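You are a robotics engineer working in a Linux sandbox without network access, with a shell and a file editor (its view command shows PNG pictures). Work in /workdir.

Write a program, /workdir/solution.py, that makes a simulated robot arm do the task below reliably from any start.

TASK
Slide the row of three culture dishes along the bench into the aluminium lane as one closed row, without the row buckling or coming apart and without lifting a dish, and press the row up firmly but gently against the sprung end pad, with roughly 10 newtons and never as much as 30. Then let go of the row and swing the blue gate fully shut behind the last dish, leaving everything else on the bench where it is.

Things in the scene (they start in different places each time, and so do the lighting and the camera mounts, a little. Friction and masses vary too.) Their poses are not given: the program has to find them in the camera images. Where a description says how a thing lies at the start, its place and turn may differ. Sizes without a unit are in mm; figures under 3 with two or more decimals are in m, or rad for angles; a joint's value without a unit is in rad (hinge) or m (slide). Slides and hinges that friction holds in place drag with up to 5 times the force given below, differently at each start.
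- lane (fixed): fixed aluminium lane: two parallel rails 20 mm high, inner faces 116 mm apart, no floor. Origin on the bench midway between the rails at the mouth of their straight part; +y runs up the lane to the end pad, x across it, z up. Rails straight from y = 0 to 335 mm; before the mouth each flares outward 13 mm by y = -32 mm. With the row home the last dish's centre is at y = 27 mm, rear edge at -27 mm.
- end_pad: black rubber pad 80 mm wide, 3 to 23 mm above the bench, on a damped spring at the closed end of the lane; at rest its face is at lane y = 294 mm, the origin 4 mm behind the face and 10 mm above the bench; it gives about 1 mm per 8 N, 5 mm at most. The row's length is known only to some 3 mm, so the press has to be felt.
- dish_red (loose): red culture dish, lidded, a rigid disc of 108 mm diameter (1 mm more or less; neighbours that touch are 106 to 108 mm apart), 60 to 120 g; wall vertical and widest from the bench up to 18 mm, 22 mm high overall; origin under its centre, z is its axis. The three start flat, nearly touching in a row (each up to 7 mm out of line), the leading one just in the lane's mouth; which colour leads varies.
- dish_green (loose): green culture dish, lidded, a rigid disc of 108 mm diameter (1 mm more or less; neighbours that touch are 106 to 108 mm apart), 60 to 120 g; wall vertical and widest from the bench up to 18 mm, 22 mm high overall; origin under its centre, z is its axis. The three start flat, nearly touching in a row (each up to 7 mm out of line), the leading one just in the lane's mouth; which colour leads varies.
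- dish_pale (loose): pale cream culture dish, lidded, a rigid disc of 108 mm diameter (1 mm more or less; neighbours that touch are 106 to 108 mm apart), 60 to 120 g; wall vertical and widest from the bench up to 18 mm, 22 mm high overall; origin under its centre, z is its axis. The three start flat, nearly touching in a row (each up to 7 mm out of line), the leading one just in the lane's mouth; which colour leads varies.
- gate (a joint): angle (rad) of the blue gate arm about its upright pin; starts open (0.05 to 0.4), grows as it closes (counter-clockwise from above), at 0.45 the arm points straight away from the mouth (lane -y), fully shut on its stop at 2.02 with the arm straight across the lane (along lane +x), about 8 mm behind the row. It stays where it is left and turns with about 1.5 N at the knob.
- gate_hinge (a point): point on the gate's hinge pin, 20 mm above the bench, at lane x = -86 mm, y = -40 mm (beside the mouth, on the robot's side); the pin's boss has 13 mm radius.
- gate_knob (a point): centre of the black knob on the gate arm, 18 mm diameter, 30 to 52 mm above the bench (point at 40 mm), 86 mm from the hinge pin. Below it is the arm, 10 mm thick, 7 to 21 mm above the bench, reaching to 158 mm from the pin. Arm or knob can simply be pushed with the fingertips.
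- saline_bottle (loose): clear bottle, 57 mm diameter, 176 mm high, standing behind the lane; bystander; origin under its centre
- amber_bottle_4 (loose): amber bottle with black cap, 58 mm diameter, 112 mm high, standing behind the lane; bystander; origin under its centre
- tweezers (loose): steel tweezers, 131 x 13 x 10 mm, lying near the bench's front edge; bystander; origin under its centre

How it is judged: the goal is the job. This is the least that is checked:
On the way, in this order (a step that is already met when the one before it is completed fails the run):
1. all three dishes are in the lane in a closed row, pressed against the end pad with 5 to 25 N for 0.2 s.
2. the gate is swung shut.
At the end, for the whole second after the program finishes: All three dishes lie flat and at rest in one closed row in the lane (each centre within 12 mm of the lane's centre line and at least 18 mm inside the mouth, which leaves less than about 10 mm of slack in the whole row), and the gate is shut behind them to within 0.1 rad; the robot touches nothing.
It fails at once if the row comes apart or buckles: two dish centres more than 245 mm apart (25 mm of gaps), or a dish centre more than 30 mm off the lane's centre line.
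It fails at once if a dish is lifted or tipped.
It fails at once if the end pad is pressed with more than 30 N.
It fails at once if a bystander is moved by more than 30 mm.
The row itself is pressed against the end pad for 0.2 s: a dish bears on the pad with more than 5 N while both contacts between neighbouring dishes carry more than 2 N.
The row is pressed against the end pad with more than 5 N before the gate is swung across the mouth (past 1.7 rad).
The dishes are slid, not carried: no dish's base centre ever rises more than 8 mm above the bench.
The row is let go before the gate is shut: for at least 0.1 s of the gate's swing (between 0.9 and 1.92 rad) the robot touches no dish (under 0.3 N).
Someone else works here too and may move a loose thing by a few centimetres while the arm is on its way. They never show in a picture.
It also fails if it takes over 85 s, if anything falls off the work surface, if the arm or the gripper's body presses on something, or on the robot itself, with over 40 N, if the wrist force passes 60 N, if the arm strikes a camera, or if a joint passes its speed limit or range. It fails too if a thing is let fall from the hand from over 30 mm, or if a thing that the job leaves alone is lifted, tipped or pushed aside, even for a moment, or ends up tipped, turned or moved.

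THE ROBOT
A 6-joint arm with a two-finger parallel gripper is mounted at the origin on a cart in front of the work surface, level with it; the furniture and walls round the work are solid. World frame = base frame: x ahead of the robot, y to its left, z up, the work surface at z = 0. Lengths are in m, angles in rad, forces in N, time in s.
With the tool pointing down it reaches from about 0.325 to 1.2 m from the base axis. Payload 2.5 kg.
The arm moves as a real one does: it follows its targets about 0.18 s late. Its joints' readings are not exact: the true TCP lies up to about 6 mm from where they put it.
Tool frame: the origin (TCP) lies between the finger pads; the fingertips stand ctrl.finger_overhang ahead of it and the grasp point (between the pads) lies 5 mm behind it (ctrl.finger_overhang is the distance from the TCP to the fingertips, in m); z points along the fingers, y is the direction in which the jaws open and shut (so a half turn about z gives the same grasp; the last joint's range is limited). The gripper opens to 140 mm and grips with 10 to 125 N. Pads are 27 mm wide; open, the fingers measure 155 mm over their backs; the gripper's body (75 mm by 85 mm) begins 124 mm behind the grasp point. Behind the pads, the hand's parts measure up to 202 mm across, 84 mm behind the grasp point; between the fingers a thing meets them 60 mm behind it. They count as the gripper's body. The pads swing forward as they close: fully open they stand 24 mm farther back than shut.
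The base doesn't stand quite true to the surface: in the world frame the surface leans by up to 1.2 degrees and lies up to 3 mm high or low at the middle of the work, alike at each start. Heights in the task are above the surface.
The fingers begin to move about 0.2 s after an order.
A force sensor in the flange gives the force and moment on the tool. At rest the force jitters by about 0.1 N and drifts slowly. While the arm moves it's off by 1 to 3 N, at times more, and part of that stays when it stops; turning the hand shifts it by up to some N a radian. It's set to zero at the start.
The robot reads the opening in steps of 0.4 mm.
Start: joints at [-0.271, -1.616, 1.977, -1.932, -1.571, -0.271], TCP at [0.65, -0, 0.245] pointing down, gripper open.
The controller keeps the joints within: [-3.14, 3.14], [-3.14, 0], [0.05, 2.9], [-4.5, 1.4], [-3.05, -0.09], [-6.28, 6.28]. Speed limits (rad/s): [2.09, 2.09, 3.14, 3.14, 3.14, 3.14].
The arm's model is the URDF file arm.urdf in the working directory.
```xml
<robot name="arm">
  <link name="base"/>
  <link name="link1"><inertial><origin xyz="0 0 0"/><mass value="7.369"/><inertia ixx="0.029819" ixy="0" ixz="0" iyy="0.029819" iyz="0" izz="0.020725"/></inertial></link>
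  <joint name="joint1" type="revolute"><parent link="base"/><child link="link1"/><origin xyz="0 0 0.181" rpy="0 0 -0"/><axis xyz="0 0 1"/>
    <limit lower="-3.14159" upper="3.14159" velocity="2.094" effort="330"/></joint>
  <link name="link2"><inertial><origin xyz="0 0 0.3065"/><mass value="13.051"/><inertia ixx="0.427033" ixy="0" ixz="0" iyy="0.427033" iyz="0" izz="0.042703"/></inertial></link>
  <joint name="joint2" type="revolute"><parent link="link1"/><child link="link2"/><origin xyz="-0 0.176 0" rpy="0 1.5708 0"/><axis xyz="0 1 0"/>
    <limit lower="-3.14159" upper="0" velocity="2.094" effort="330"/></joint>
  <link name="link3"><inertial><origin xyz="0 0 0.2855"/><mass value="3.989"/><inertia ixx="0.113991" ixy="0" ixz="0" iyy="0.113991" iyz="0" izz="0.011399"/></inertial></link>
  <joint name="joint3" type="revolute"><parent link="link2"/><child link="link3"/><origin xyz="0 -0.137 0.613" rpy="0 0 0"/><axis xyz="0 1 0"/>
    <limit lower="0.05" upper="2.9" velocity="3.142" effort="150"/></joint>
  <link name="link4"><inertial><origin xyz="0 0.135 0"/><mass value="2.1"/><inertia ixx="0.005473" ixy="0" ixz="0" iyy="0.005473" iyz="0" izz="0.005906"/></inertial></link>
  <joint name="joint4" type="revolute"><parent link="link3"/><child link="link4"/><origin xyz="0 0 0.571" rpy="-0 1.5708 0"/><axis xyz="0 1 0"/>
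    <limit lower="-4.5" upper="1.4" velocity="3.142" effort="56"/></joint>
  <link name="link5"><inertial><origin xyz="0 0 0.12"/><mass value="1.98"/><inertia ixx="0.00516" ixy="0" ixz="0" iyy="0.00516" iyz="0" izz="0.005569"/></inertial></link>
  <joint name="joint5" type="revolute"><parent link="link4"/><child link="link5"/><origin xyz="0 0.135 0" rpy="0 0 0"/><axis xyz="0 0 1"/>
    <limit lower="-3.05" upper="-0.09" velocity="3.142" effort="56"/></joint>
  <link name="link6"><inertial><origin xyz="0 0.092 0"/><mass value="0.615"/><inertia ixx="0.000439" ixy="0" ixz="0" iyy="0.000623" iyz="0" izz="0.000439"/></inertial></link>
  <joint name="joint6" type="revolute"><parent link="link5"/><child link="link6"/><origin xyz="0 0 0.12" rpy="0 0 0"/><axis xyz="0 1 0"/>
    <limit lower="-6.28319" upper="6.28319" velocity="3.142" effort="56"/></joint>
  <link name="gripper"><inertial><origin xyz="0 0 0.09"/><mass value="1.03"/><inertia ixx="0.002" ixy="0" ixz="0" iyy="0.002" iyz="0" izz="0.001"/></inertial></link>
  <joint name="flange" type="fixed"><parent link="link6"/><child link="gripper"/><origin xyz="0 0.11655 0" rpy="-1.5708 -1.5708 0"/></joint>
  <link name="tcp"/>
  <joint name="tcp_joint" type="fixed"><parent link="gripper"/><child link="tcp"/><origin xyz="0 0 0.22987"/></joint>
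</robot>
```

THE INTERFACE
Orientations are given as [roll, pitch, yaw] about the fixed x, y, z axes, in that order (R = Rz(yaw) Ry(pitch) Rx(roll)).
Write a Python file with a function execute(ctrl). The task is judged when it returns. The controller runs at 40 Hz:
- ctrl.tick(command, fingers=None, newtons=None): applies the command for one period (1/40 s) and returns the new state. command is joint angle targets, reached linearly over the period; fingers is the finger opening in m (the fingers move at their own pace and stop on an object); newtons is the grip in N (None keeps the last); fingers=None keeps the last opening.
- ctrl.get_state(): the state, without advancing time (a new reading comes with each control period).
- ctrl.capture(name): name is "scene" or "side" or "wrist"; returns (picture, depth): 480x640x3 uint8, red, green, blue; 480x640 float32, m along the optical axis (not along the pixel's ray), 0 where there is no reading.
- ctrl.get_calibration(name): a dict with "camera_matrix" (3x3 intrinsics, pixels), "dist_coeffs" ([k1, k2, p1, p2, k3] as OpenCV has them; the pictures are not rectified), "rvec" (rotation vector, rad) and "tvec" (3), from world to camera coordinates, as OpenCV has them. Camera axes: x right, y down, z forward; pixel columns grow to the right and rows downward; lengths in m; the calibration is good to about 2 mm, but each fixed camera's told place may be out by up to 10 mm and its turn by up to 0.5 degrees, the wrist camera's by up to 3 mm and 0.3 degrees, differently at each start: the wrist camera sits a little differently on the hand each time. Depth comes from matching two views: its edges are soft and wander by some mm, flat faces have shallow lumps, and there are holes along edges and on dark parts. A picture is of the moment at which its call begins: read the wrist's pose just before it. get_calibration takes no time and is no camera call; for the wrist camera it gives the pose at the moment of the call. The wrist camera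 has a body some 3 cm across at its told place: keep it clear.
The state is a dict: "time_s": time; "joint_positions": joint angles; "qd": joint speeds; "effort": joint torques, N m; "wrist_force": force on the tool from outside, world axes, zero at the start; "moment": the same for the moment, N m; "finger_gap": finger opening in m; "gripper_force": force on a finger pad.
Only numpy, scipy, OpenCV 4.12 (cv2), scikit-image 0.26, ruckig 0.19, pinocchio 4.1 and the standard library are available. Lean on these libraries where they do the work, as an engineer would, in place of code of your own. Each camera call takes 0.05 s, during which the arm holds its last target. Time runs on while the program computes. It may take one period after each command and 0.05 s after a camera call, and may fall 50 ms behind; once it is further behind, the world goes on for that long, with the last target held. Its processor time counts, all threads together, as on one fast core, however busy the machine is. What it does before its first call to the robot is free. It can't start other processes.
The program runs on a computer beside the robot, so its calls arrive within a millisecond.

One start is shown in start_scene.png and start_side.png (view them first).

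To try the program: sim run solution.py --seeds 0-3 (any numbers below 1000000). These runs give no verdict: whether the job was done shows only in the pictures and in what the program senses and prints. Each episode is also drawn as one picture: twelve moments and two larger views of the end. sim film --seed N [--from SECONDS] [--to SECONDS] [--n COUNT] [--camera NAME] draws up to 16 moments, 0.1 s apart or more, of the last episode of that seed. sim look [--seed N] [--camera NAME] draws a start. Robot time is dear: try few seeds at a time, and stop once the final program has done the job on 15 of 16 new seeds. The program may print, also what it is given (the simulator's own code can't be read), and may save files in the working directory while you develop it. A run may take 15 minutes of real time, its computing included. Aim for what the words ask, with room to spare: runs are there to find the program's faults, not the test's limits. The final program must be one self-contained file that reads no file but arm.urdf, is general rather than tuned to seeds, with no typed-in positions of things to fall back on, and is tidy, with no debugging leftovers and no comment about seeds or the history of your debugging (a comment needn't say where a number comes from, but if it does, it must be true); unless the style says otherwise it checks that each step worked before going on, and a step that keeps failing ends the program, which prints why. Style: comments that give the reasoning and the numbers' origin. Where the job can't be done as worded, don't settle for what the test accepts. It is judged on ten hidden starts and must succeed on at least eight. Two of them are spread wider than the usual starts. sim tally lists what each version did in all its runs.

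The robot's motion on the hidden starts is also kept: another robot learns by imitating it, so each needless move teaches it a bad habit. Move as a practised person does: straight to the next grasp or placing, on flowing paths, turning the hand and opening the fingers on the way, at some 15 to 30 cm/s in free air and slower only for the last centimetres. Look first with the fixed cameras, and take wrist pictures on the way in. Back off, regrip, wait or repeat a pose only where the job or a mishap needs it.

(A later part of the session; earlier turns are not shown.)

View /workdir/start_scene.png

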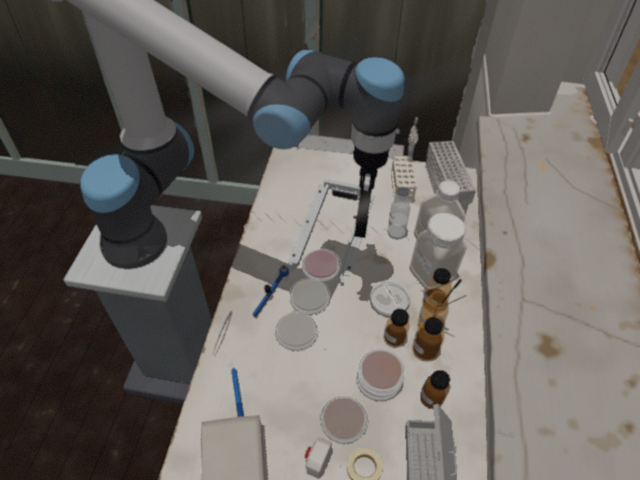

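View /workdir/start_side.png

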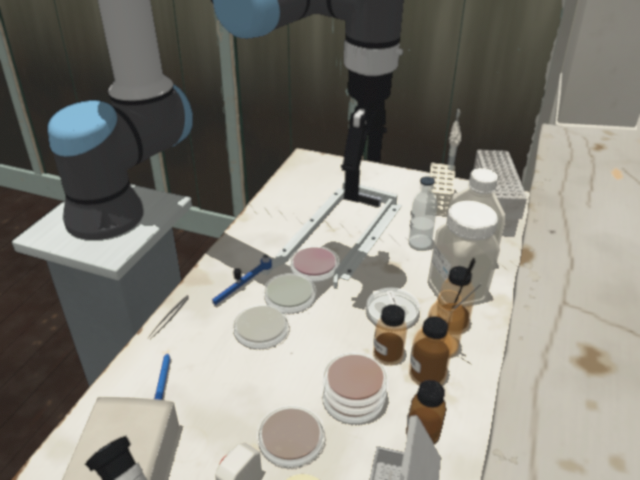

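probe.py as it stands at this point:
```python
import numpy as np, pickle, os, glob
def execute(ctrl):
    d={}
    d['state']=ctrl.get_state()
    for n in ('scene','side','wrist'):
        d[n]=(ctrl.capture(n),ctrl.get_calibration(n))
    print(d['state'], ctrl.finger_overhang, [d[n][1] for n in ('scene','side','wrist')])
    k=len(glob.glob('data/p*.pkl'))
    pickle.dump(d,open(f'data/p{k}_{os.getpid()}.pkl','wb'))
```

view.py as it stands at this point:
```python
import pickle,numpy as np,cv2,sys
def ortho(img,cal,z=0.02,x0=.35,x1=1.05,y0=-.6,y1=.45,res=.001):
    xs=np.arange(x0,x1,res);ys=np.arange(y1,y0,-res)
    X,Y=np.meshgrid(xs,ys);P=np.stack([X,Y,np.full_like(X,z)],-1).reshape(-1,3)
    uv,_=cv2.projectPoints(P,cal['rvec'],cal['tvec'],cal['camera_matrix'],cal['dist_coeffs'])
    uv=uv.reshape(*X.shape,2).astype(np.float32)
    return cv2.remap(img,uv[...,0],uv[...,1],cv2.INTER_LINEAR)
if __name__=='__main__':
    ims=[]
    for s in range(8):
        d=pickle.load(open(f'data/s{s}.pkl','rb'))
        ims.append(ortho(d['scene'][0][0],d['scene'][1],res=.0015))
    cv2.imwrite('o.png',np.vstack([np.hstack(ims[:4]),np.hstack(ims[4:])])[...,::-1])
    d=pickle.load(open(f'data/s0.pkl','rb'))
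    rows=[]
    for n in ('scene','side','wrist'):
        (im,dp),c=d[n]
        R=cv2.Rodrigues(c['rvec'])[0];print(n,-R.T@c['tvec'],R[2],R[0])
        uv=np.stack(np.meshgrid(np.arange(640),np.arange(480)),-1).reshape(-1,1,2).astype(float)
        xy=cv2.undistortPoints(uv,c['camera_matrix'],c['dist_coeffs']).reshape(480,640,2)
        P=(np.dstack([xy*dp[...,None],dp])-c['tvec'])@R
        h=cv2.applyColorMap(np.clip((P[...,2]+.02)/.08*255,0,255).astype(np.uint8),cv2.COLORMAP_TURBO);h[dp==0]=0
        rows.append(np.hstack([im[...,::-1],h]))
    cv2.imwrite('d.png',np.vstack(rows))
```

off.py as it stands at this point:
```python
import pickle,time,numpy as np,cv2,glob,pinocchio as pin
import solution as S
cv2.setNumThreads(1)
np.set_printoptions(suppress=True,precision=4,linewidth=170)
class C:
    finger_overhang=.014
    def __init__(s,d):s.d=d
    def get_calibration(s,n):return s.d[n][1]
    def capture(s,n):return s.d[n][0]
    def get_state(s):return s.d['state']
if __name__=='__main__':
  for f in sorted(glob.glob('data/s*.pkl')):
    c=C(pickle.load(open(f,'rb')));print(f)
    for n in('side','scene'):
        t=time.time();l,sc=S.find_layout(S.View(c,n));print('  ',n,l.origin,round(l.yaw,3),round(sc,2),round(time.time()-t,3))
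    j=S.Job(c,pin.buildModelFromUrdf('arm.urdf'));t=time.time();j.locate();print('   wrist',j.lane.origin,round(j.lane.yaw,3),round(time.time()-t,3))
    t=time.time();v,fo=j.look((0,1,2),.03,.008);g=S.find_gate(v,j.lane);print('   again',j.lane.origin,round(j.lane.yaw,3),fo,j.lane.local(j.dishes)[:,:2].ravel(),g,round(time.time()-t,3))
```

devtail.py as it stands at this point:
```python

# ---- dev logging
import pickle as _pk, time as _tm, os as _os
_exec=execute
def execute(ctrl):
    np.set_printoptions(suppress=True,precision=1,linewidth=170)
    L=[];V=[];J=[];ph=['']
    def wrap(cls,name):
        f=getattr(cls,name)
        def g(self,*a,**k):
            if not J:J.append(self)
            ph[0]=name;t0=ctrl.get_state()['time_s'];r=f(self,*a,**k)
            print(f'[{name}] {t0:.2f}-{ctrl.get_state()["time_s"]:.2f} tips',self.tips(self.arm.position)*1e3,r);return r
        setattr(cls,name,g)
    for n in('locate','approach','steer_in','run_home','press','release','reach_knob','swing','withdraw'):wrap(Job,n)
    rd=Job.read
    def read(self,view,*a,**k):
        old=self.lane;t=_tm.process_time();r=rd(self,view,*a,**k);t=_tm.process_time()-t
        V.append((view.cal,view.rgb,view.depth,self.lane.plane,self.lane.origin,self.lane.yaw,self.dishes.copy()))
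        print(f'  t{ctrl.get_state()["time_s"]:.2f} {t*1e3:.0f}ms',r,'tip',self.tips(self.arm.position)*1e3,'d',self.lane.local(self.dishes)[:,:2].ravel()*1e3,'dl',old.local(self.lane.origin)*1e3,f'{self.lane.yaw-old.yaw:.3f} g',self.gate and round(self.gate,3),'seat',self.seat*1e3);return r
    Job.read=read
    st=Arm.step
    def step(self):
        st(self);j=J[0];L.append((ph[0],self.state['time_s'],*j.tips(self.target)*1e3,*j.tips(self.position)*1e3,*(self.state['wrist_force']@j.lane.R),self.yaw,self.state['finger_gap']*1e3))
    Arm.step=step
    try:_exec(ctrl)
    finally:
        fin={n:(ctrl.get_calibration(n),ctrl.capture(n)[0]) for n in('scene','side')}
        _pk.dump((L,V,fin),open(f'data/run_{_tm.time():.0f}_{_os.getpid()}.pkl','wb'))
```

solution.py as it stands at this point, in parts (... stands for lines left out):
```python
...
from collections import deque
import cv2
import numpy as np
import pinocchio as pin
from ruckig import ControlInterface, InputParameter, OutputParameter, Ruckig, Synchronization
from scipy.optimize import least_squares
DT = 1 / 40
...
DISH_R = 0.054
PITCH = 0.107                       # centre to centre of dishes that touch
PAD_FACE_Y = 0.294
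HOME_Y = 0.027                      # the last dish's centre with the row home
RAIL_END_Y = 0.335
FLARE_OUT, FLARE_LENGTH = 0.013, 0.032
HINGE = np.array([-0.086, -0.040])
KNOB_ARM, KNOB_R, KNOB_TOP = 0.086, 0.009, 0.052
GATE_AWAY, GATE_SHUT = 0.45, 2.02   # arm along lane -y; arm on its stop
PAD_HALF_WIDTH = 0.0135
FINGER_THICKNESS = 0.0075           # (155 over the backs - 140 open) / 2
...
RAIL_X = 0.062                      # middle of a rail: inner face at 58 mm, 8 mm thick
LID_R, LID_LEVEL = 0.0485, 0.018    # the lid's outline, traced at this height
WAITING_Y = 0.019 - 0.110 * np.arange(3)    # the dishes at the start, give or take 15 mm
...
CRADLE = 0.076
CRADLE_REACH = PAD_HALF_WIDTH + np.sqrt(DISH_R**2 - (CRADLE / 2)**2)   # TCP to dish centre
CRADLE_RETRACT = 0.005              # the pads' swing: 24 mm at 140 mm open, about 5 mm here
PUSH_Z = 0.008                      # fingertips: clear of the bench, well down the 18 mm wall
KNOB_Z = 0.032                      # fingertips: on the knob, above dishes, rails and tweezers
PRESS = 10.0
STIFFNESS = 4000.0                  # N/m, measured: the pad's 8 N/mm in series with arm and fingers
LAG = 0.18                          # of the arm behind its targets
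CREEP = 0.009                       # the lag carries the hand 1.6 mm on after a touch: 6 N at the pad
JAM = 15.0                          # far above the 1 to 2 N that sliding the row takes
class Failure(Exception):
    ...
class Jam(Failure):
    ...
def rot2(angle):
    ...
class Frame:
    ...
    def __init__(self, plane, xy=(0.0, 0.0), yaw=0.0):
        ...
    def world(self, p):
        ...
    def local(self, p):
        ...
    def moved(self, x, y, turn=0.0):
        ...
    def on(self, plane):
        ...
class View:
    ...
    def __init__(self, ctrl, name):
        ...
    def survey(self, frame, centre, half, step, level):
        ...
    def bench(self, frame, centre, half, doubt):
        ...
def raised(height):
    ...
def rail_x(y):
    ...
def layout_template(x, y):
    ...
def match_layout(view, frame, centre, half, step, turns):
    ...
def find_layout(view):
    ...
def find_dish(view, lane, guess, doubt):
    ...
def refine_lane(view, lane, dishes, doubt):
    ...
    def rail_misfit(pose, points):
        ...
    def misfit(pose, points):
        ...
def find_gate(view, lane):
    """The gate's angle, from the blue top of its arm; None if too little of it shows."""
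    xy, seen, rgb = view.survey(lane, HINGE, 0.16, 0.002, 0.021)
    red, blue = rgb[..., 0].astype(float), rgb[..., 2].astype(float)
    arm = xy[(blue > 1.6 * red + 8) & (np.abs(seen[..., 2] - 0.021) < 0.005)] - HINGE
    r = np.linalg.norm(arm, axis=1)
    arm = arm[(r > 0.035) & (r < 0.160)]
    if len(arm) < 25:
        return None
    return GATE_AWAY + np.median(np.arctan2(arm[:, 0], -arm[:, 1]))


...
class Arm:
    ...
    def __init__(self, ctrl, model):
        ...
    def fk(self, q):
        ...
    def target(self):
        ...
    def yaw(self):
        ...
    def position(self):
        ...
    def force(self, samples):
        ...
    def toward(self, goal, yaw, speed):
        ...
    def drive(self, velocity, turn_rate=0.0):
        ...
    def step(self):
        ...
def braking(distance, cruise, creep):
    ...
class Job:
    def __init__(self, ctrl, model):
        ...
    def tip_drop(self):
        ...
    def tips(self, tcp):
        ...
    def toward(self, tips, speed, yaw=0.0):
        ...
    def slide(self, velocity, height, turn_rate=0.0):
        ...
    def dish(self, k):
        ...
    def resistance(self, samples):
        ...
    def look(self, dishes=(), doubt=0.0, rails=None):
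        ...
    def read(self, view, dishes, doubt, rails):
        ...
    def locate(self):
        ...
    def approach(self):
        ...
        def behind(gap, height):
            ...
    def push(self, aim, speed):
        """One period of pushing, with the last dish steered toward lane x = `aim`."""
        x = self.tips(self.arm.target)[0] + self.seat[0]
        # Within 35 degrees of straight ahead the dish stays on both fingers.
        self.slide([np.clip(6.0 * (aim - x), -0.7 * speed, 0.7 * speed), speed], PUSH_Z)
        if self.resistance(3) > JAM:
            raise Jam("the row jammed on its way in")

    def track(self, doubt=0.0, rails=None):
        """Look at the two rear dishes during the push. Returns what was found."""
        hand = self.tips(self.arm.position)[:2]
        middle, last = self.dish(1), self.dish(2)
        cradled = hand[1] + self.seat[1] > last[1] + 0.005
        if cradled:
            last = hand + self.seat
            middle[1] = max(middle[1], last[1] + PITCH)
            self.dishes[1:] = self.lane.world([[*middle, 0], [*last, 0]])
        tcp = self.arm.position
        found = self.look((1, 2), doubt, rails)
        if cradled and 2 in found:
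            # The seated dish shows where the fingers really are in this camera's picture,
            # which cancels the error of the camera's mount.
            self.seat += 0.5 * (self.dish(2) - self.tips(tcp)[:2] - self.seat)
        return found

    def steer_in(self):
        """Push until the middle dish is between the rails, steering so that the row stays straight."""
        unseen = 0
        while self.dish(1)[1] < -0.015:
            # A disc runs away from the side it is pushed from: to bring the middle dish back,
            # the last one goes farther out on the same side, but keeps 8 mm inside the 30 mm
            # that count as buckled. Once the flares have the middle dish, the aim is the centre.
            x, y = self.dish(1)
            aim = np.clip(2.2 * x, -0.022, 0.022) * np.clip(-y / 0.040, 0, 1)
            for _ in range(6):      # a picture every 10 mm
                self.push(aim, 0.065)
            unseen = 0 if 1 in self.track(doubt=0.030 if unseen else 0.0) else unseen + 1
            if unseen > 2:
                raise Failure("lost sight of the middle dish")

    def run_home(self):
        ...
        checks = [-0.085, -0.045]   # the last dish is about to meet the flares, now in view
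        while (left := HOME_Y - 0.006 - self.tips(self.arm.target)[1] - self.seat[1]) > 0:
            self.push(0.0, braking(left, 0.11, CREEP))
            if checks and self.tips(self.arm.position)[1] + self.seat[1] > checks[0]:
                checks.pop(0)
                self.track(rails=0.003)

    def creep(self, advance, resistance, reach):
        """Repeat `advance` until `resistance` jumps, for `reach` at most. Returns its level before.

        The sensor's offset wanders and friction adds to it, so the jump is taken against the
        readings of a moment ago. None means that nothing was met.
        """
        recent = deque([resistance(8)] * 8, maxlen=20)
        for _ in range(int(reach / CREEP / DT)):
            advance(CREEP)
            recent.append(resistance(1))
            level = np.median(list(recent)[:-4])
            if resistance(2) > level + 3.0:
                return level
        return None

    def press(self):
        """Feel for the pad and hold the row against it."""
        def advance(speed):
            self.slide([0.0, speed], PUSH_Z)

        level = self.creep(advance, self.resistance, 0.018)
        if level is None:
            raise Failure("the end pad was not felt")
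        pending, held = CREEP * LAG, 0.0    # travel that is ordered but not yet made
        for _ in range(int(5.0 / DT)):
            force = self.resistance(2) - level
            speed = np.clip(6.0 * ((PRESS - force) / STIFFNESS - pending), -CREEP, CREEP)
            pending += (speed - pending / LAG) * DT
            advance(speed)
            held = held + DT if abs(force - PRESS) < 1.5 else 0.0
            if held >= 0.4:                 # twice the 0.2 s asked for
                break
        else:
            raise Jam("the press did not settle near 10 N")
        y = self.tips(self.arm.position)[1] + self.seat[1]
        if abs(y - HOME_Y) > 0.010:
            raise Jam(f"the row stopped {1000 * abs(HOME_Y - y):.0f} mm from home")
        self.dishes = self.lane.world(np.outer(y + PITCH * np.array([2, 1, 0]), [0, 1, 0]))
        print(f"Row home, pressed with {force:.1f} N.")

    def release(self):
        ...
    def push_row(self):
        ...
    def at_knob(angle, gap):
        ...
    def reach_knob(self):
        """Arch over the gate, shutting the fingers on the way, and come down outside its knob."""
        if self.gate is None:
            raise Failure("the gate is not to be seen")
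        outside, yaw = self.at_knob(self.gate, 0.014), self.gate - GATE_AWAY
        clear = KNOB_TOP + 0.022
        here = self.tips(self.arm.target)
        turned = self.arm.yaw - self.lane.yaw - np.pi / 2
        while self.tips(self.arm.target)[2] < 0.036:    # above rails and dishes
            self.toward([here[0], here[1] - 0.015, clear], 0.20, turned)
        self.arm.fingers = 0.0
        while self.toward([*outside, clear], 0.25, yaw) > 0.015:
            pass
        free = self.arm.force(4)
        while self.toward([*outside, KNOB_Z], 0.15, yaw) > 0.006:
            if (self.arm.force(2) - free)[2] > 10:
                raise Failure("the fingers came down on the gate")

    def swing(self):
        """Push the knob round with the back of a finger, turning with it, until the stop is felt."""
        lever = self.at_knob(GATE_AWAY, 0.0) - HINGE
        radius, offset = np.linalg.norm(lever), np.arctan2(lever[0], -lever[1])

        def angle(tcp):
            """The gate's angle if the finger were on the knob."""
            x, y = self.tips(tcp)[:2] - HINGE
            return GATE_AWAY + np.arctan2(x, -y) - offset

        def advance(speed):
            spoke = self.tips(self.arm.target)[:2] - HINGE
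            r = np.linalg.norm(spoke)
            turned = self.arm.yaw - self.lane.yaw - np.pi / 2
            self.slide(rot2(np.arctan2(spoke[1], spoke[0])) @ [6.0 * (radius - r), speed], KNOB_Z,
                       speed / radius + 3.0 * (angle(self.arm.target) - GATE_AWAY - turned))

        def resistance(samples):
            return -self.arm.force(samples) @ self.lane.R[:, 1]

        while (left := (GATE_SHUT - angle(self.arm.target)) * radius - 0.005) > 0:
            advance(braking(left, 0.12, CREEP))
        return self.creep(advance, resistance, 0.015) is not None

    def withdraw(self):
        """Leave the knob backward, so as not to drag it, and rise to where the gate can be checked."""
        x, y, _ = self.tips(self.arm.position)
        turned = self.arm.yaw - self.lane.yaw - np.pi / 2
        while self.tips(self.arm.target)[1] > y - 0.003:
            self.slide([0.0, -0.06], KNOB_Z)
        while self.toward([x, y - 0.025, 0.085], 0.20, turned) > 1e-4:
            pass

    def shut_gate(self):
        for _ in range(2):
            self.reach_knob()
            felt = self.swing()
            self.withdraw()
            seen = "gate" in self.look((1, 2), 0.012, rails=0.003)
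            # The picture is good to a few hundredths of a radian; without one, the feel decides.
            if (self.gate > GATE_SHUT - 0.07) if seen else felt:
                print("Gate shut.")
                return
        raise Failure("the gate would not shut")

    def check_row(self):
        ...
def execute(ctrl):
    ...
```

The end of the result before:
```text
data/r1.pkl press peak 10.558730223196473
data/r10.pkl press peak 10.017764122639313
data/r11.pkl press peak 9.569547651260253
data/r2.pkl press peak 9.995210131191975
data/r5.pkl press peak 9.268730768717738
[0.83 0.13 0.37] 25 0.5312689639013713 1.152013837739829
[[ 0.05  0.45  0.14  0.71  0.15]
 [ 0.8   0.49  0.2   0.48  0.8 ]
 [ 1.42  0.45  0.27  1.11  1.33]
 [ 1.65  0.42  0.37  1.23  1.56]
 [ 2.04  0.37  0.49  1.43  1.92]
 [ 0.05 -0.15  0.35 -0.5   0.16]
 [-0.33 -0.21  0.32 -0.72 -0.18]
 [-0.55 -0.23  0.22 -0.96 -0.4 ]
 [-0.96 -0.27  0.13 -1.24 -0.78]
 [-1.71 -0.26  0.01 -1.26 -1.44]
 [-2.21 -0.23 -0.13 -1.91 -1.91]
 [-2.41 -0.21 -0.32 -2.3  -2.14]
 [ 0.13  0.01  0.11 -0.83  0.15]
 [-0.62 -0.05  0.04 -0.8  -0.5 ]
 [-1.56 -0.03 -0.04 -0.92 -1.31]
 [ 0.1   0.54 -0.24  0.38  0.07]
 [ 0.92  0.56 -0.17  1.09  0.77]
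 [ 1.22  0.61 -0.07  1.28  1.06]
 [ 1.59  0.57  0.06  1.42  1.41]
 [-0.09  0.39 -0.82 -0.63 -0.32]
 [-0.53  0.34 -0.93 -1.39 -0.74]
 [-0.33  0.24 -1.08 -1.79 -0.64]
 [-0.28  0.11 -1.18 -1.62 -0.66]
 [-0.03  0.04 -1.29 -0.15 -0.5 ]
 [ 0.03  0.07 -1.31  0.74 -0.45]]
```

```bash
cd /workdir; cat > exptail.py <<'E'
def steer_in(self):
    x0=self.dish(2)[0];y0=self.dish(2)[1]
    while self.dish(1)[1]<-0.02:
        for _ in range(3):
            s=self.tips(self.arm.target)[1]+0.048-y0
            self.push(AIM(x0,s),0.06)
        self.track()
    raise Failure('exp')
Job.steer_in=steer_in
E
run(){ (cat solution.py exptail.py; echo "AIM=lambda x0,s: $2"; cat devtail.py) > dev.py; sim run dev.py --seeds $1-$1 | grep -E "^ +t[0-9]" | sed -E 's/.* d \[([^]]*)\].*/\1/'; mv data/run_*.pkl data/e$1_$3.pkl; echo; }
run 5 "min(0,x0+0.3*max(s,0))" a; run 10 "x0+(0.007 if 0.008<s<0.035 else -0.005 if s>0.035 else 0)" a;  run 1 "x0+(-0.008 if 0.008<s<0.04 else 0.004 if s>0.04 else 0)" a
```

```text
  -5.6    7.1  -15.3 -102.2  -21.6 -210.9
  -4.9    7.8  -14.3 -101.2  -19.7 -210.7
  -4.8    7.8  -13.8 -100.7  -20.  -210.2
  -4.8    7.8  -14.2 -100.6  -19.9 -209.4
  -4.8    7.8  -13.8 -100.7  -20.1 -209.4
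  -4.8    7.8  -14.1 -100.7  -20.  -209.5
  -4.8    7.8  -14.1 -100.6  -20.1 -209.6
  -4.8    7.8  -14.  -100.7  -19.3 -207.9
  -4.8    7.8  -13.9  -97.4  -18.4 -204.4
  -4.8    7.8  -13.6  -93.3  -18.  -199.9
  -4.8    7.8  -12.6  -90.   -17.3 -195.3
  -4.8    7.8  -13.8  -84.2  -16.3 -191.1
  -4.8    7.8  -14.2  -79.4  -15.2 -186.2
  -4.9    7.8  -14.4  -75.9  -13.9 -181.8
  -4.9    7.8  -14.8  -71.1  -12.7 -177.2
  -4.9    7.8  -14.3  -66.4  -11.4 -172.7
  -4.9    7.8  -13.5  -62.5  -10.1 -168.2
  -4.9    7.8  -12.6  -57.7   -8.8 -163.8
  -4.9    7.8  -11.8  -53.    -7.5 -159.4
  -4.9    7.8  -10.6  -48.8   -6.2 -154.8
  -4.9    7.8   -9.5  -44.2   -4.7 -150.3
  -4.9    7.8   -8.5  -39.5   -3.3 -146. 
  -4.9    7.8   -7.7  -35.6   -2.1 -141.3
  -4.9    7.8   -7.3  -30.5   -0.8 -136.9
  -4.9    7.8   -6.4  -26.8    0.2 -132.3
  -4.9    7.8   -6.3  -22.3    0.7 -127.9
  -4.9    7.8   -5.2  -17.7    1.  -123.3

  -2.8   -4.    -1.5 -113.7    1.2 -223.3
  -2.2   -2.8    0.5 -113.1    3.9 -222.5
  -2.2   -2.8    1.9 -114.9    4.8 -224.6
  -2.2   -2.8    2.3 -114.8    4.9 -224.2
  -2.2   -2.8    2.4 -114.8    5.  -224. 
  -2.2   -2.8    2.3 -114.8    5.  -224.2
  -2.2   -2.8    2.5 -114.8    4.8 -224.2
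  -2.2   -2.8    2.2 -114.7    4.9 -224.2
  -2.2   -2.8    2.2 -115.     3.4 -221.9
  -2.2   -2.8    1.7 -111.5    2.5 -218.4
  -2.2   -2.8    1.8 -107.3    2.9 -214.1
  -2.2   -2.8    2.3 -102.8    4.6 -209.5
  -2.2   -2.8    2.9  -99.     7.  -205. 
  -2.2   -2.8    3.6  -94.1    8.7 -200.5
  -2.2   -2.8    4.3  -89.6    9.8 -196. 
  -2.2   -2.8    4.5  -84.9   10.6 -191.5
  -2.2   -2.8    4.7  -80.7   10.8 -186.8
  -2.2   -2.8    4.8  -76.1    9.3 -182.3
  -2.2   -2.8    3.7  -71.2    6.6 -177.7
  -2.2   -2.8    2.6  -67.     4.2 -173.3
  -2.2   -2.8    1.8  -62.1    2.5 -168.8
  -2.2   -2.8    0.4  -57.8    1.2 -164.2
  -2.2   -2.8   -0.1  -53.     0.6 -159.9
  -2.2   -2.8   -0.6  -48.5    0.3 -155.1
  -2.2   -2.8   -0.7  -44.6    0.  -150.7
  -2.2   -2.8   -1.1  -39.4   -0.1 -146.3
  -2.2   -2.8   -1.4  -35.1   -0.1 -141.7
  -2.2   -2.8   -1.5  -30.8   -0.4 -137.3
  -2.2   -2.8   -1.8  -25.8   -0.3 -132.7
  -2.2   -2.8   -2.   -21.6   -0.3 -128.4
  -2.2   -2.8   -2.2  -17.    -0.3 -123.8

  -3.8    9.3   -2.9 -100.    -5.7 -209.4
  -3.1    9.5   -2.9 -100.7   -5.1 -210.5
  -3.1    9.5   -1.3 -102.    -3.9 -212. 
  -3.1    9.5   -1.5 -101.6   -4.1 -211.2
  -3.1    9.5   -1.5 -101.4   -4.  -211.1
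  -3.1    9.5   -1.5 -101.6   -4.1 -210.9
  -3.1    9.5   -1.4 -101.7   -4.1 -211.4
  -3.1    9.5   -1.6 -101.9   -4.1 -211.3
  -3.1    9.5   -1.5 -101.5   -5.4 -208.8
  -3.1    9.5   -1.7  -98.8   -6.4 -205.2
  -3.1    9.5   -1.7  -94.4   -6.7 -200.9
  -3.1    9.5   -2.1  -90.    -8.4 -196.5
  -3.1    9.5   -3.   -85.2  -10.8 -191.9
  -3.1    9.5   -3.3  -80.8  -11.9 -187.4
  -3.1    9.5   -3.7  -77.3  -12.2 -182.7
  -3.1    9.5   -3.1  -72.4  -12.2 -178.4
  -3.1    9.5   -2.3  -67.4  -12.2 -173.8
  -3.1    9.5   -1.5  -62.9  -11.7 -169.2
  -3.1    9.5   -0.5  -58.1   -9.9 -164.5
  -3.1    9.5    0.6  -53.8   -7.3 -160.1
  -3.1    9.5    1.7  -48.8   -4.8 -155.6
  -3.1    9.5    3.2  -44.4   -2.7 -151.1
  -3.1    9.5    3.7  -40.    -1.7 -146.7
  -3.1    9.5    4.6  -35.6   -0.9 -142.1
  -3.1    9.5    4.9  -31.2   -0.6 -137.6
  -3.1    9.5    5.4  -26.6   -0.4 -133.1
  -3.1    9.5    5.5  -22.    -0.3 -128.7
  -3.1    9.5    5.6  -17.4   -0.1 -124.1
```

```bash
cd /workdir; cat > fit2.py <<'E'
import pickle,numpy as np,glob,solution as S
from scipy.optimize import least_squares
np.set_printoptions(suppress=True,precision=2,linewidth=170)
runs=[]
for f in sorted(glob.glob('data/[re]*.pkl')):
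    L,V,_=pickle.load(open(f,'rb'))
    lane=S.Frame(*V[2][3:4],V[2][4][:2],V[2][5])
    D=np.array([lane.local(v[6])[:,:2]*1e3 for v in V[2:]])
    i=np.argmax(D[:,1,1]>D[0,1,1]+2.5);j=np.argmax(D[:,1,1]>-38)
    D=D[i:j];D=D[abs(D[:,1,0])<18];runs.append((f,D))
def sim(w,D,x0):
    x2=x0;x1=D[0,0,0];o=[x2]
    for p,q in zip(D[:-1],D[1:]):
        ds=q[1,1]-p[1,1];x3=(p[2,0]+q[2,0])/2
        x2+=w[0]*(q[2,0]-p[2,0])+ds/107*(w[1]*(x2-x3)+w[2]*(x2-np.clip(x1,-4,4)));o.append(x2)
    return np.array(o)
res=lambda w:np.concatenate([sim(w,D,w[3+k])-D[:,1,0] for k,(f,D) in enumerate(runs)])
r=least_squares(res,[.5,1,.5]+[D[0,1,0] for f,D in runs]);print(r.x[:3],np.std(r.fun))
for k,(f,D) in enumerate(runs):print(f,'\n',D[:,1,0],'\n',sim(r.x,D,r.x[3+k]))
# policy study; slip modelled as a cap on the middle dish's slope relative to the contact normal
rng=np.random.default_rng(0)
def trial(pol,w,mu,x1,x2,x3,y2):
    c=x3;mx=0;h=[x2]*10;lag=x3
    while y2<-32:
        c+=np.clip((pol[0]*h[-8]-c)/pol[1],-pol[2],pol[2]);c=np.clip(c,-22,22);d=(c-lag)/9;lag+=d
        t1=(x2-lag)/107;t2=(x2-x1)/107
        free=2*t1+t2;stick=w[0]*d+w[1]*t1+w[2]*t2
        x2+=free+np.clip(stick-free,-2*mu,2*mu);y2+=1;h.append(x2);mx=max(mx,abs(x2),abs(lag))
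    return abs(x2)
st=[]
for _ in range(150):
    x1=rng.uniform(-4,4);x2=x1+rng.uniform(-10,10);st.append((x1,x2,x2+rng.uniform(-8,8),rng.uniform(-115,-78)))
for pol in [(2.2,8,.7),(1,8,.5),(0,8,.7),(0,8,.3),(0,20,.3),(0,8,.15),(.5,8,.3),(-.5,8,.3),(-1,8,.3)]:
    print(pol,[np.percentile([trial(pol,w,mu,*s) for s in st],[50,99]).round(0).tolist() for w,mu in((r.x,.6),(r.x,.25),((.5,1,.5),.4),((.5,1,.5),.15),((.5,1,.5),.05))])
E
python fit2.py
```

```text
Traceback (most recent call last):
  File "/workdir/fit2.py", line 6, in <module>
    L,V,_=pickle.load(open(f,'rb'))
          ~~~~~~~~~~~^^^^^^^^^^^^^^
_pickle.UnpicklingError: pickle data was truncated
```

```bash
cd /workdir; ls -la data; df -h .; sed -i 's/^    L,V,_=pickle.load(open(f,.rb.))/    try:L,V,_=pickle.load(open(f,"rb"))\n    except Exception:print("bad",f);continue/' fit2.py; python fit2.py
```

```text
total 444300
drwxr-xr-x 2 agent agent     4096 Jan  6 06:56 .
drwxr-xr-x 4 agent agent     4096 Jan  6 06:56 ..
-rw-r--r-- 1 agent agent 67108864 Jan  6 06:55 e10_a.pkl
-rw-r--r-- 1 agent agent 62107989 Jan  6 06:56 e1_a.pkl
-rw-r--r-- 1 agent agent 59954843 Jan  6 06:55 e5_a.pkl
-rw-r--r-- 1 agent agent 10766163 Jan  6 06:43 id.pkl
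-rw-r--r-- 1 agent agent 42824946 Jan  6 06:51 r1.pkl
-rw-r--r-- 1 agent agent 44973596 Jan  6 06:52 r10.pkl
-rw-r--r-- 1 agent agent 36367084 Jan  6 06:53 r11.pkl
-rw-r--r-- 1 agent agent 38515561 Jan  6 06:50 r2.pkl
-rw-r--r-- 1 agent agent 40677362 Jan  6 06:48 r5.pkl
-rw-r--r-- 1 agent agent  6453101 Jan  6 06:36 s0.pkl
-rw-r--r-- 1 agent agent  6453101 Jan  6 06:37 s1.pkl
-rw-r--r-- 1 agent agent  6453101 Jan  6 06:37 s2.pkl
-rw-r--r-- 1 agent agent  6453101 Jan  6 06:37 s3.pkl
-rw-r--r-- 1 agent agent  6453101 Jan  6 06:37 s4.pkl
-rw-r--r-- 1 agent agent  6453101 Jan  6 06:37 s5.pkl
-rw-r--r-- 1 agent agent  6453101 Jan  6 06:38 s6.pkl
-rw-r--r-- 1 agent agent  6453101 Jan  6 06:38 s7.pkl
Filesystem      Size  Used Avail Use% Mounted on
/dev/vda        252G  3.0G   79G   4% /
bad data/e10_a.pkl
[0.6  0.58 0.84] 0.8450486737469937
data/e1_a.pkl 
 [-1.65 -1.74 -2.14 -2.97 -3.29 -3.67 -3.11 -2.27 -1.45 -0.49  0.62  1.74  3.24  3.75] 
 [-1.11 -1.11 -1.92 -3.1  -3.55 -3.6  -3.37 -3.15 -2.65 -1.34  0.46  2.23  3.8   4.78]
data/e5_a.pkl 
 [-13.86 -13.58 -12.61 -13.79 -14.18 -14.44 -14.83 -14.32 -13.51 -12.58 -11.83 -10.62  -9.49  -8.49] 
 [-14.63 -14.69 -14.47 -14.25 -13.96 -13.47 -13.12 -12.7  -12.2  -11.82 -11.39 -10.99 -10.5  -10.04]
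data/r1.pkl 
 [-1.92 -1.22 -0.75  0.35  1.56  2.98] 
 [-2.1  -1.77 -0.95  0.28  1.72  3.48]
data/r10.pkl 
 [ 1.61  1.11  0.39 -0.57 -1.81 -3.07 -4.98 -7.28] 
 [-0.52 -0.51 -0.73 -1.09 -1.7  -2.76 -4.15 -5.73]
data/r11.pkl 
 [-1.82 -2.65 -3.45 -4.37] 
 [-2.84 -2.74 -3.06 -3.93]
data/r2.pkl 
 [-3.42 -3.07 -2.   -0.74  0.67] 
 [-2.86 -2.64 -1.93 -1.    0.2 ]
data/r5.pkl 
 [-13.76 -14.4  -15.8  -17.6 ] 
 [-14.3  -14.9  -15.85 -16.78]
(2.2, 8, 0.7) [[21.0, 37.0], [21.0, 37.0], [14.0, 27.0], [14.0, 27.0], [10.0, 21.0]]
(1, 8, 0.5) [[12.0, 35.0], [12.0, 35.0], [9.0, 28.0], [9.0, 28.0], [9.0, 28.0]]
(0, 8, 0.7) [[6.0, 19.0], [6.0, 19.0], [6.0, 21.0], [6.0, 21.0], [8.0, 42.0]]
(0, 8, 0.3) [[6.0, 19.0], [6.0, 19.0], [7.0, 21.0], [7.0, 21.0], [8.0, 41.0]]
(0, 20, 0.3) [[6.0, 19.0], [6.0, 19.0], [7.0, 21.0], [7.0, 21.0], [7.0, 39.0]]
(0, 8, 0.15) [[7.0, 19.0], [7.0, 19.0], [6.0, 21.0], [6.0, 21.0], [7.0, 39.0]]
(0.5, 8, 0.3) [[8.0, 26.0], [8.0, 26.0], [8.0, 24.0], [8.0, 24.0], [8.0, 29.0]]
(-0.5, 8, 0.3) [[5.0, 15.0], [5.0, 15.0], [6.0, 19.0], [6.0, 19.0], [8.0, 58.0]]
(-1, 8, 0.3) [[4.0, 12.0], [4.0, 12.0], [5.0, 17.0], [5.0, 19.0], [8.0, 61.0]]
```

```bash
cd /workdir; rm data/e*.pkl; python - <<'E'
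s=open('solution.py').read()
def R(a,b):
    global s
    assert s.count(a)==1,a
    s=s.replace(a,b)
a=s.index('            # A disc runs away');b=s.index('            unseen = 0 if')
s=s[:a]+'''            # Friction between the dishes takes the middle one along with the last (measured:
            # about 0.6 mm per mm sideways). So the last dish heads for the centre line, and a
            # little beyond it if the middle one is off, until the flares have that one.
            x, y = self.dish(1)
            aim = np.clip(-0.5 * x, -0.008, 0.008) * np.clip(-y / 0.040, 0, 1)
            for _ in range(9):      # a picture every 18 mm
                self.push(aim, 0.080)
'''+s[b:]
R("while self.dish(1)[1] < -0.015:","while self.dish(1)[1] < -0.030:")
R("middle dish is between the rails","middle dish is between the flares")
R('''        # Within 35 degrees of straight ahead the dish stays on both fingers.
        self.slide([np.clip(6.0 * (aim - x), -0.7 * speed, 0.7 * speed), speed], PUSH_Z)
''','''        # On a slant of 1 in 3 at most, the dish stays on both fingers and grips its neighbour.
        self.slide([np.clip(6.0 * (aim - x), -speed / 3, speed / 3), speed], PUSH_Z)
''')
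R("self.seat += 0.5 *","self.seat += 0.6 *")
R('''    return GATE_AWAY + np.median(np.arctan2(arm[:, 0], -arm[:, 1]))
''','''    return GATE_AWAY + trim_mean(np.arctan2(arm[:, 0], -arm[:, 1]), 0.2)
''')
R("from scipy.optimize import least_squares\n","from scipy.optimize import least_squares\nfrom scipy.stats import trim_mean\n")
R('''    def shut_gate(self):
''','''    def shut_gate(self):
        # The lane was placed by the camera; the cradled dish showed how far off that reads.
        self.lane = self.lane.moved(*([0.0, CRADLE_REACH] - self.seat))
''')
R('''        while (left := (GATE_SHUT - angle(self.arm.target)) * radius - 0.005) > 0:
            advance(braking(left, 0.12, CREEP))
        return self.creep(advance, resistance, 0.015) is not None
''','''        free = self.arm.force(4)
        while (left := (GATE_SHUT - angle(self.arm.target)) * radius - 0.003) > 0:
            advance(braking(left, 0.12, GATE_CREEP))
            # The hinge drags with 7.5 N at most, and the turn shifts the reading by up to 10 N.
            if np.linalg.norm(self.arm.force(2) - free) > 28:
                return False
        return self.creep(advance, resistance, GATE_CREEP, 0.012) is not None
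''')
R("def creep(self, advance, resistance, reach)","def creep(self, advance, resistance, speed, reach)")
R('''int(reach / CREEP / DT)):
            advance(CREEP)''','''int(reach / speed / DT)):
            advance(speed)''')
R("self.resistance, 0.018)","self.resistance, CREEP, 0.018)")
R("JAM = ","GATE_CREEP = 0.006                  # slower, as the gate's stop has no spring\nJAM = ")
open('solution.py','w').write(s)
E
sed -i 's/V.append((view.cal,view.rgb,view.depth,/V.append((view.cal,view.rgb,view.depth.astype("f2"),/' devtail.py
cat > probe.py <<'E'
import pickle, time
def execute(ctrl):
    d={'state':ctrl.get_state()}
    for n in ('scene','side','wrist'):
        d[n]=(ctrl.capture(n),ctrl.get_calibration(n))
    pickle.dump(d,open('data/p.pkl','wb'))
E
for s in $(seq 20 43); do sim run probe.py --seeds $s-$s >/dev/null; mv data/p.pkl data/s$s.pkl; done
cat > off2.py <<'E'
from off import *
from view import ortho
ims=[]
for f in sorted(glob.glob('data/s*.pkl')):
    c=C(pickle.load(open(f,'rb')))
    m=[S.find_layout(S.View(c,n)) for n in('side','scene')]
    j=S.Job(c,pin.buildModelFromUrdf('arm.urdf'));j.locate()
    v=S.View(c,'scene');xy,seen,rgb=v.survey(j.lane,(0,-.05),(.25,.4),.002,.02)
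    v=S.View(c,'wrist');xy,seen,_=v.survey(j.lane,(.15,-.15),(.15,.25),.002,.1);p=seen[(seen[...,2]>.07)&(seen[...,2]<.19)&(seen[...,1]<0)]
    print(f[5:-4],[round(x[1],2) for x in m],[(j.lane.local(x[0].origin)[:2]*1e3).round().tolist() for x in m],j.lane.origin[:2],round(j.lane.yaw,2),(j.lane.local(j.dishes)[:,:2].ravel()*1e3).round(),j.gate and round(j.gate,2),'tall',np.percentile(p[:,0],.5).round(3))
    im=np.ascontiguousarray(rgb[::-1,:,::-1]);P=lambda x,y:(int((x+.25)/.002),int((.35-y)/.002))
    for d in j.lane.local(j.dishes):cv2.circle(im,P(*d[:2]),27,(0,0,255))
    for x in(-.062,.062):cv2.line(im,P(x,0),P(x,.335),(0,255,0))
    cv2.putText(im,f[5:-4],(5,20),0,.7,(0,0,255),2);ims.append(im)
cv2.imwrite('o.png',np.vstack([np.hstack(ims[i:i+8]) for i in range(0,32,8)]))
E
OMP_NUM_THREADS=1 python off2.py
```

View /workdir/o.png

```text
s0 [0.62, 0.57] [[-5.0, 10.0], [-5.0, 14.0]] [0.5531 0.0757] -0.15 [   1.   31.    2.  -79.    7. -188.] 0.25 tall 0.063
s1 [0.72, 0.64] [[0.0, -14.0], [6.0, -8.0]] [ 0.5483 -0.0296] 0.13 [  -4.    9.   -3. -100.   -5. -210.] None tall 0.165
s2 [0.59, 0.57] [[0.0, 10.0], [-11.0, 14.0]] [0.5685 0.0706] -0.13 [  -2.   23.   -9.  -87.  -15. -197.] 0.31 tall 0.078
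s20 [0.55, 0.46] [[3.0, -29.0], [5.0, -21.0]] [0.5963 0.0889] 0.0 [  -3.   -6.    4. -116.    5. -226.] 0.05 tall 0.117
s21 [0.68, 0.55] [[-13.0, 7.0], [-4.0, 10.0]] [ 0.547  -0.0311] -0.13 [  -2.   31.    2.  -79.    4. -188.] None tall 0.056
s22 [0.56, 0.48] [[-10.0, 11.0], [-11.0, 18.0]] [0.6061 0.1132] 0.04 [  -1.   35.   -4.  -74.   -4. -184.] 0.19 tall 0.116
s23 [0.69, 0.63] [[-15.0, 0.0], [-12.0, 14.0]] [ 0.5402 -0.0509] -0.12 [  -2.   26.   -1.  -83.  -10. -189.] None tall 0.057
s24 [0.7, 0.61] [[-10.0, -12.0], [-10.0, -2.0]] [ 0.5538 -0.0479] -0.01 [  -1.   15.    0.  -95.    0. -203.] 0.18 tall 0.06
s25 [0.61, 0.52] [[2.0, -12.0], [-1.0, -21.0]] [0.5822 0.0455] -0.05 [  -5.   -1.   -8. -113.   -5. -222.] 0.35 tall 0.112
s26 [0.66, 0.54] [[-5.0, -5.0], [-11.0, 6.0]] [ 0.5849 -0.0049] 0.05 [   1.   15.   -1.  -95.    1. -204.] 0.19 tall 0.144
s27 [0.68, 0.62] [[-4.0, 10.0], [-1.0, 14.0]] [ 0.5557 -0.0738] -0.06 [   2.   23.   -3.  -87.   -2. -197.] 0.15 tall 0.05
s28 [0.68, 0.59] [[-10.0, -9.0], [-13.0, -1.0]] [ 0.5419 -0.0185] -0.15 [  -7.    5.   -1. -105.    7. -213.] None tall 0.065
s29 [0.62, 0.48] [[-10.0, -19.0], [5.0, -28.0]] [0.5468 0.0586] -0.07 [  -6.   -6.  -13. -115.   -8. -225.] 0.04 tall 0.21
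s3 [0.57, 0.46] [[0.0, 4.0], [-4.0, -8.0]] [0.5778 0.1044] 0.02 [  -6.   11.   -6.  -99.  -10. -208.] 0.29 tall 0.148
s30 [0.64, 0.5] [[2.0, 7.0], [4.0, 7.0]] [0.5784 0.0628] 0.02 [   0.   31.   -4.  -80.   -3. -189.] 0.32 tall 0.131
s31 [0.64, 0.62] [[-17.0, -26.0], [-9.0, -18.0]] [ 0.515  -0.0542] -0.02 [  -1.   -5.    4. -115.    3. -222.] 0.04 tall 0.029
s32 [0.53, 0.53] [[-5.0, 14.0], [-15.0, 12.0]] [0.5498 0.1416] -0.05 [   0.   35.    3.  -75.    5. -185.] 0.11 tall 0.142
s33 [0.59, 0.53] [[-9.0, -15.0], [-9.0, -15.0]] [0.5705 0.0678] -0.08 [  -2.    7.   -5. -104.  -12. -213.] 0.26 tall 0.171
s34 [0.64, 0.54] [[3.0, 12.0], [-12.0, 6.0]] [0.5575 0.0578] 0.04 [  -2.   26.    0.  -83.    7. -192.] 0.1 tall 0.147
s35 [0.63, 0.58] [[-2.0, -17.0], [-1.0, -33.0]] [0.5603 0.1036] 0.14 [  -5.   -6.    1. -116.    8. -224.] 0.26 tall 0.123
s36 [0.69, 0.64] [[-10.0, -8.0], [-3.0, 6.0]] [ 0.5265 -0.0707] -0.04 [  -1.   12.    2.  -97.    5. -207.] 0.23 tall 0.047
s37 [0.72, 0.61] [[-2.0, -9.0], [3.0, -6.0]] [ 0.5418 -0.0707] 0.05 [  -4.   11.  -12.  -97.  -16. -207.] 0.31 tall 0.067
s38 [0.58, 0.51] [[5.0, -15.0], [-7.0, -28.0]] [0.5702 0.0984] 0.04 [   0.   -4.   -1. -114.   -1. -224.] 0.17 tall 0.116
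s39 [0.62, 0.61] [[7.0, 7.0], [11.0, 7.0]] [0.5981 0.0441] -0.06 [  -1.   26.    2.  -84.   -3. -194.] 0.4 tall 0.135
s4 [0.68, 0.63] [[-3.0, -18.0], [-14.0, -14.0]] [ 0.5753 -0.0381] -0.13 [  -1.    5.    1. -104.   -2. -214.] None tall 0.142
s40 [0.68, 0.64] [[5.0, 12.0], [3.0, 18.0]] [ 0.5693 -0.0247] -0.14 [  -0.   31.   -0.  -79.   -2. -187.] 0.38 tall 0.055
s41 [0.62, 0.49] [[-9.0, -14.0], [-1.0, -14.0]] [0.5976 0.0183] 0.09 [   2.    6.   -0. -104.    1. -214.] 0.33 tall 0.118
s42 [0.68, 0.64] [[-1.0, 9.0], [-3.0, 2.0]] [ 0.5326 -0.0075] 0.05 [  -6.   33.   -8.  -78.   -2. -184.] None tall 0.194
s43 [0.64, 0.63] [[3.0, -16.0], [-6.0, -6.0]] [ 0.523  -0.0393] 0.09 [  -2.    2.   -4. -108.   -7. -218.] None tall 0.077
s5 [0.57, 0.52] [[-11.0, -14.0], [-16.0, -16.0]] [0.578  0.0431] -0.07 [  -6.    7.  -15. -103.  -22. -212.] 0.25 tall 0.141
s6 [0.61, 0.48] [[5.0, 4.0], [-5.0, 3.0]] [0.5708 0.1229] -0.04 [   3.   20.    2.  -90.   -5. -199.] 0.14 tall 0.179
s7 [0.59, 0.54] [[-5.0, 9.0], [-5.0, 13.0]] [0.5743 0.0706] -0.08 [  -3.   29.    2.  -81.   -0. -191.] 0.28 tall 0.19
```

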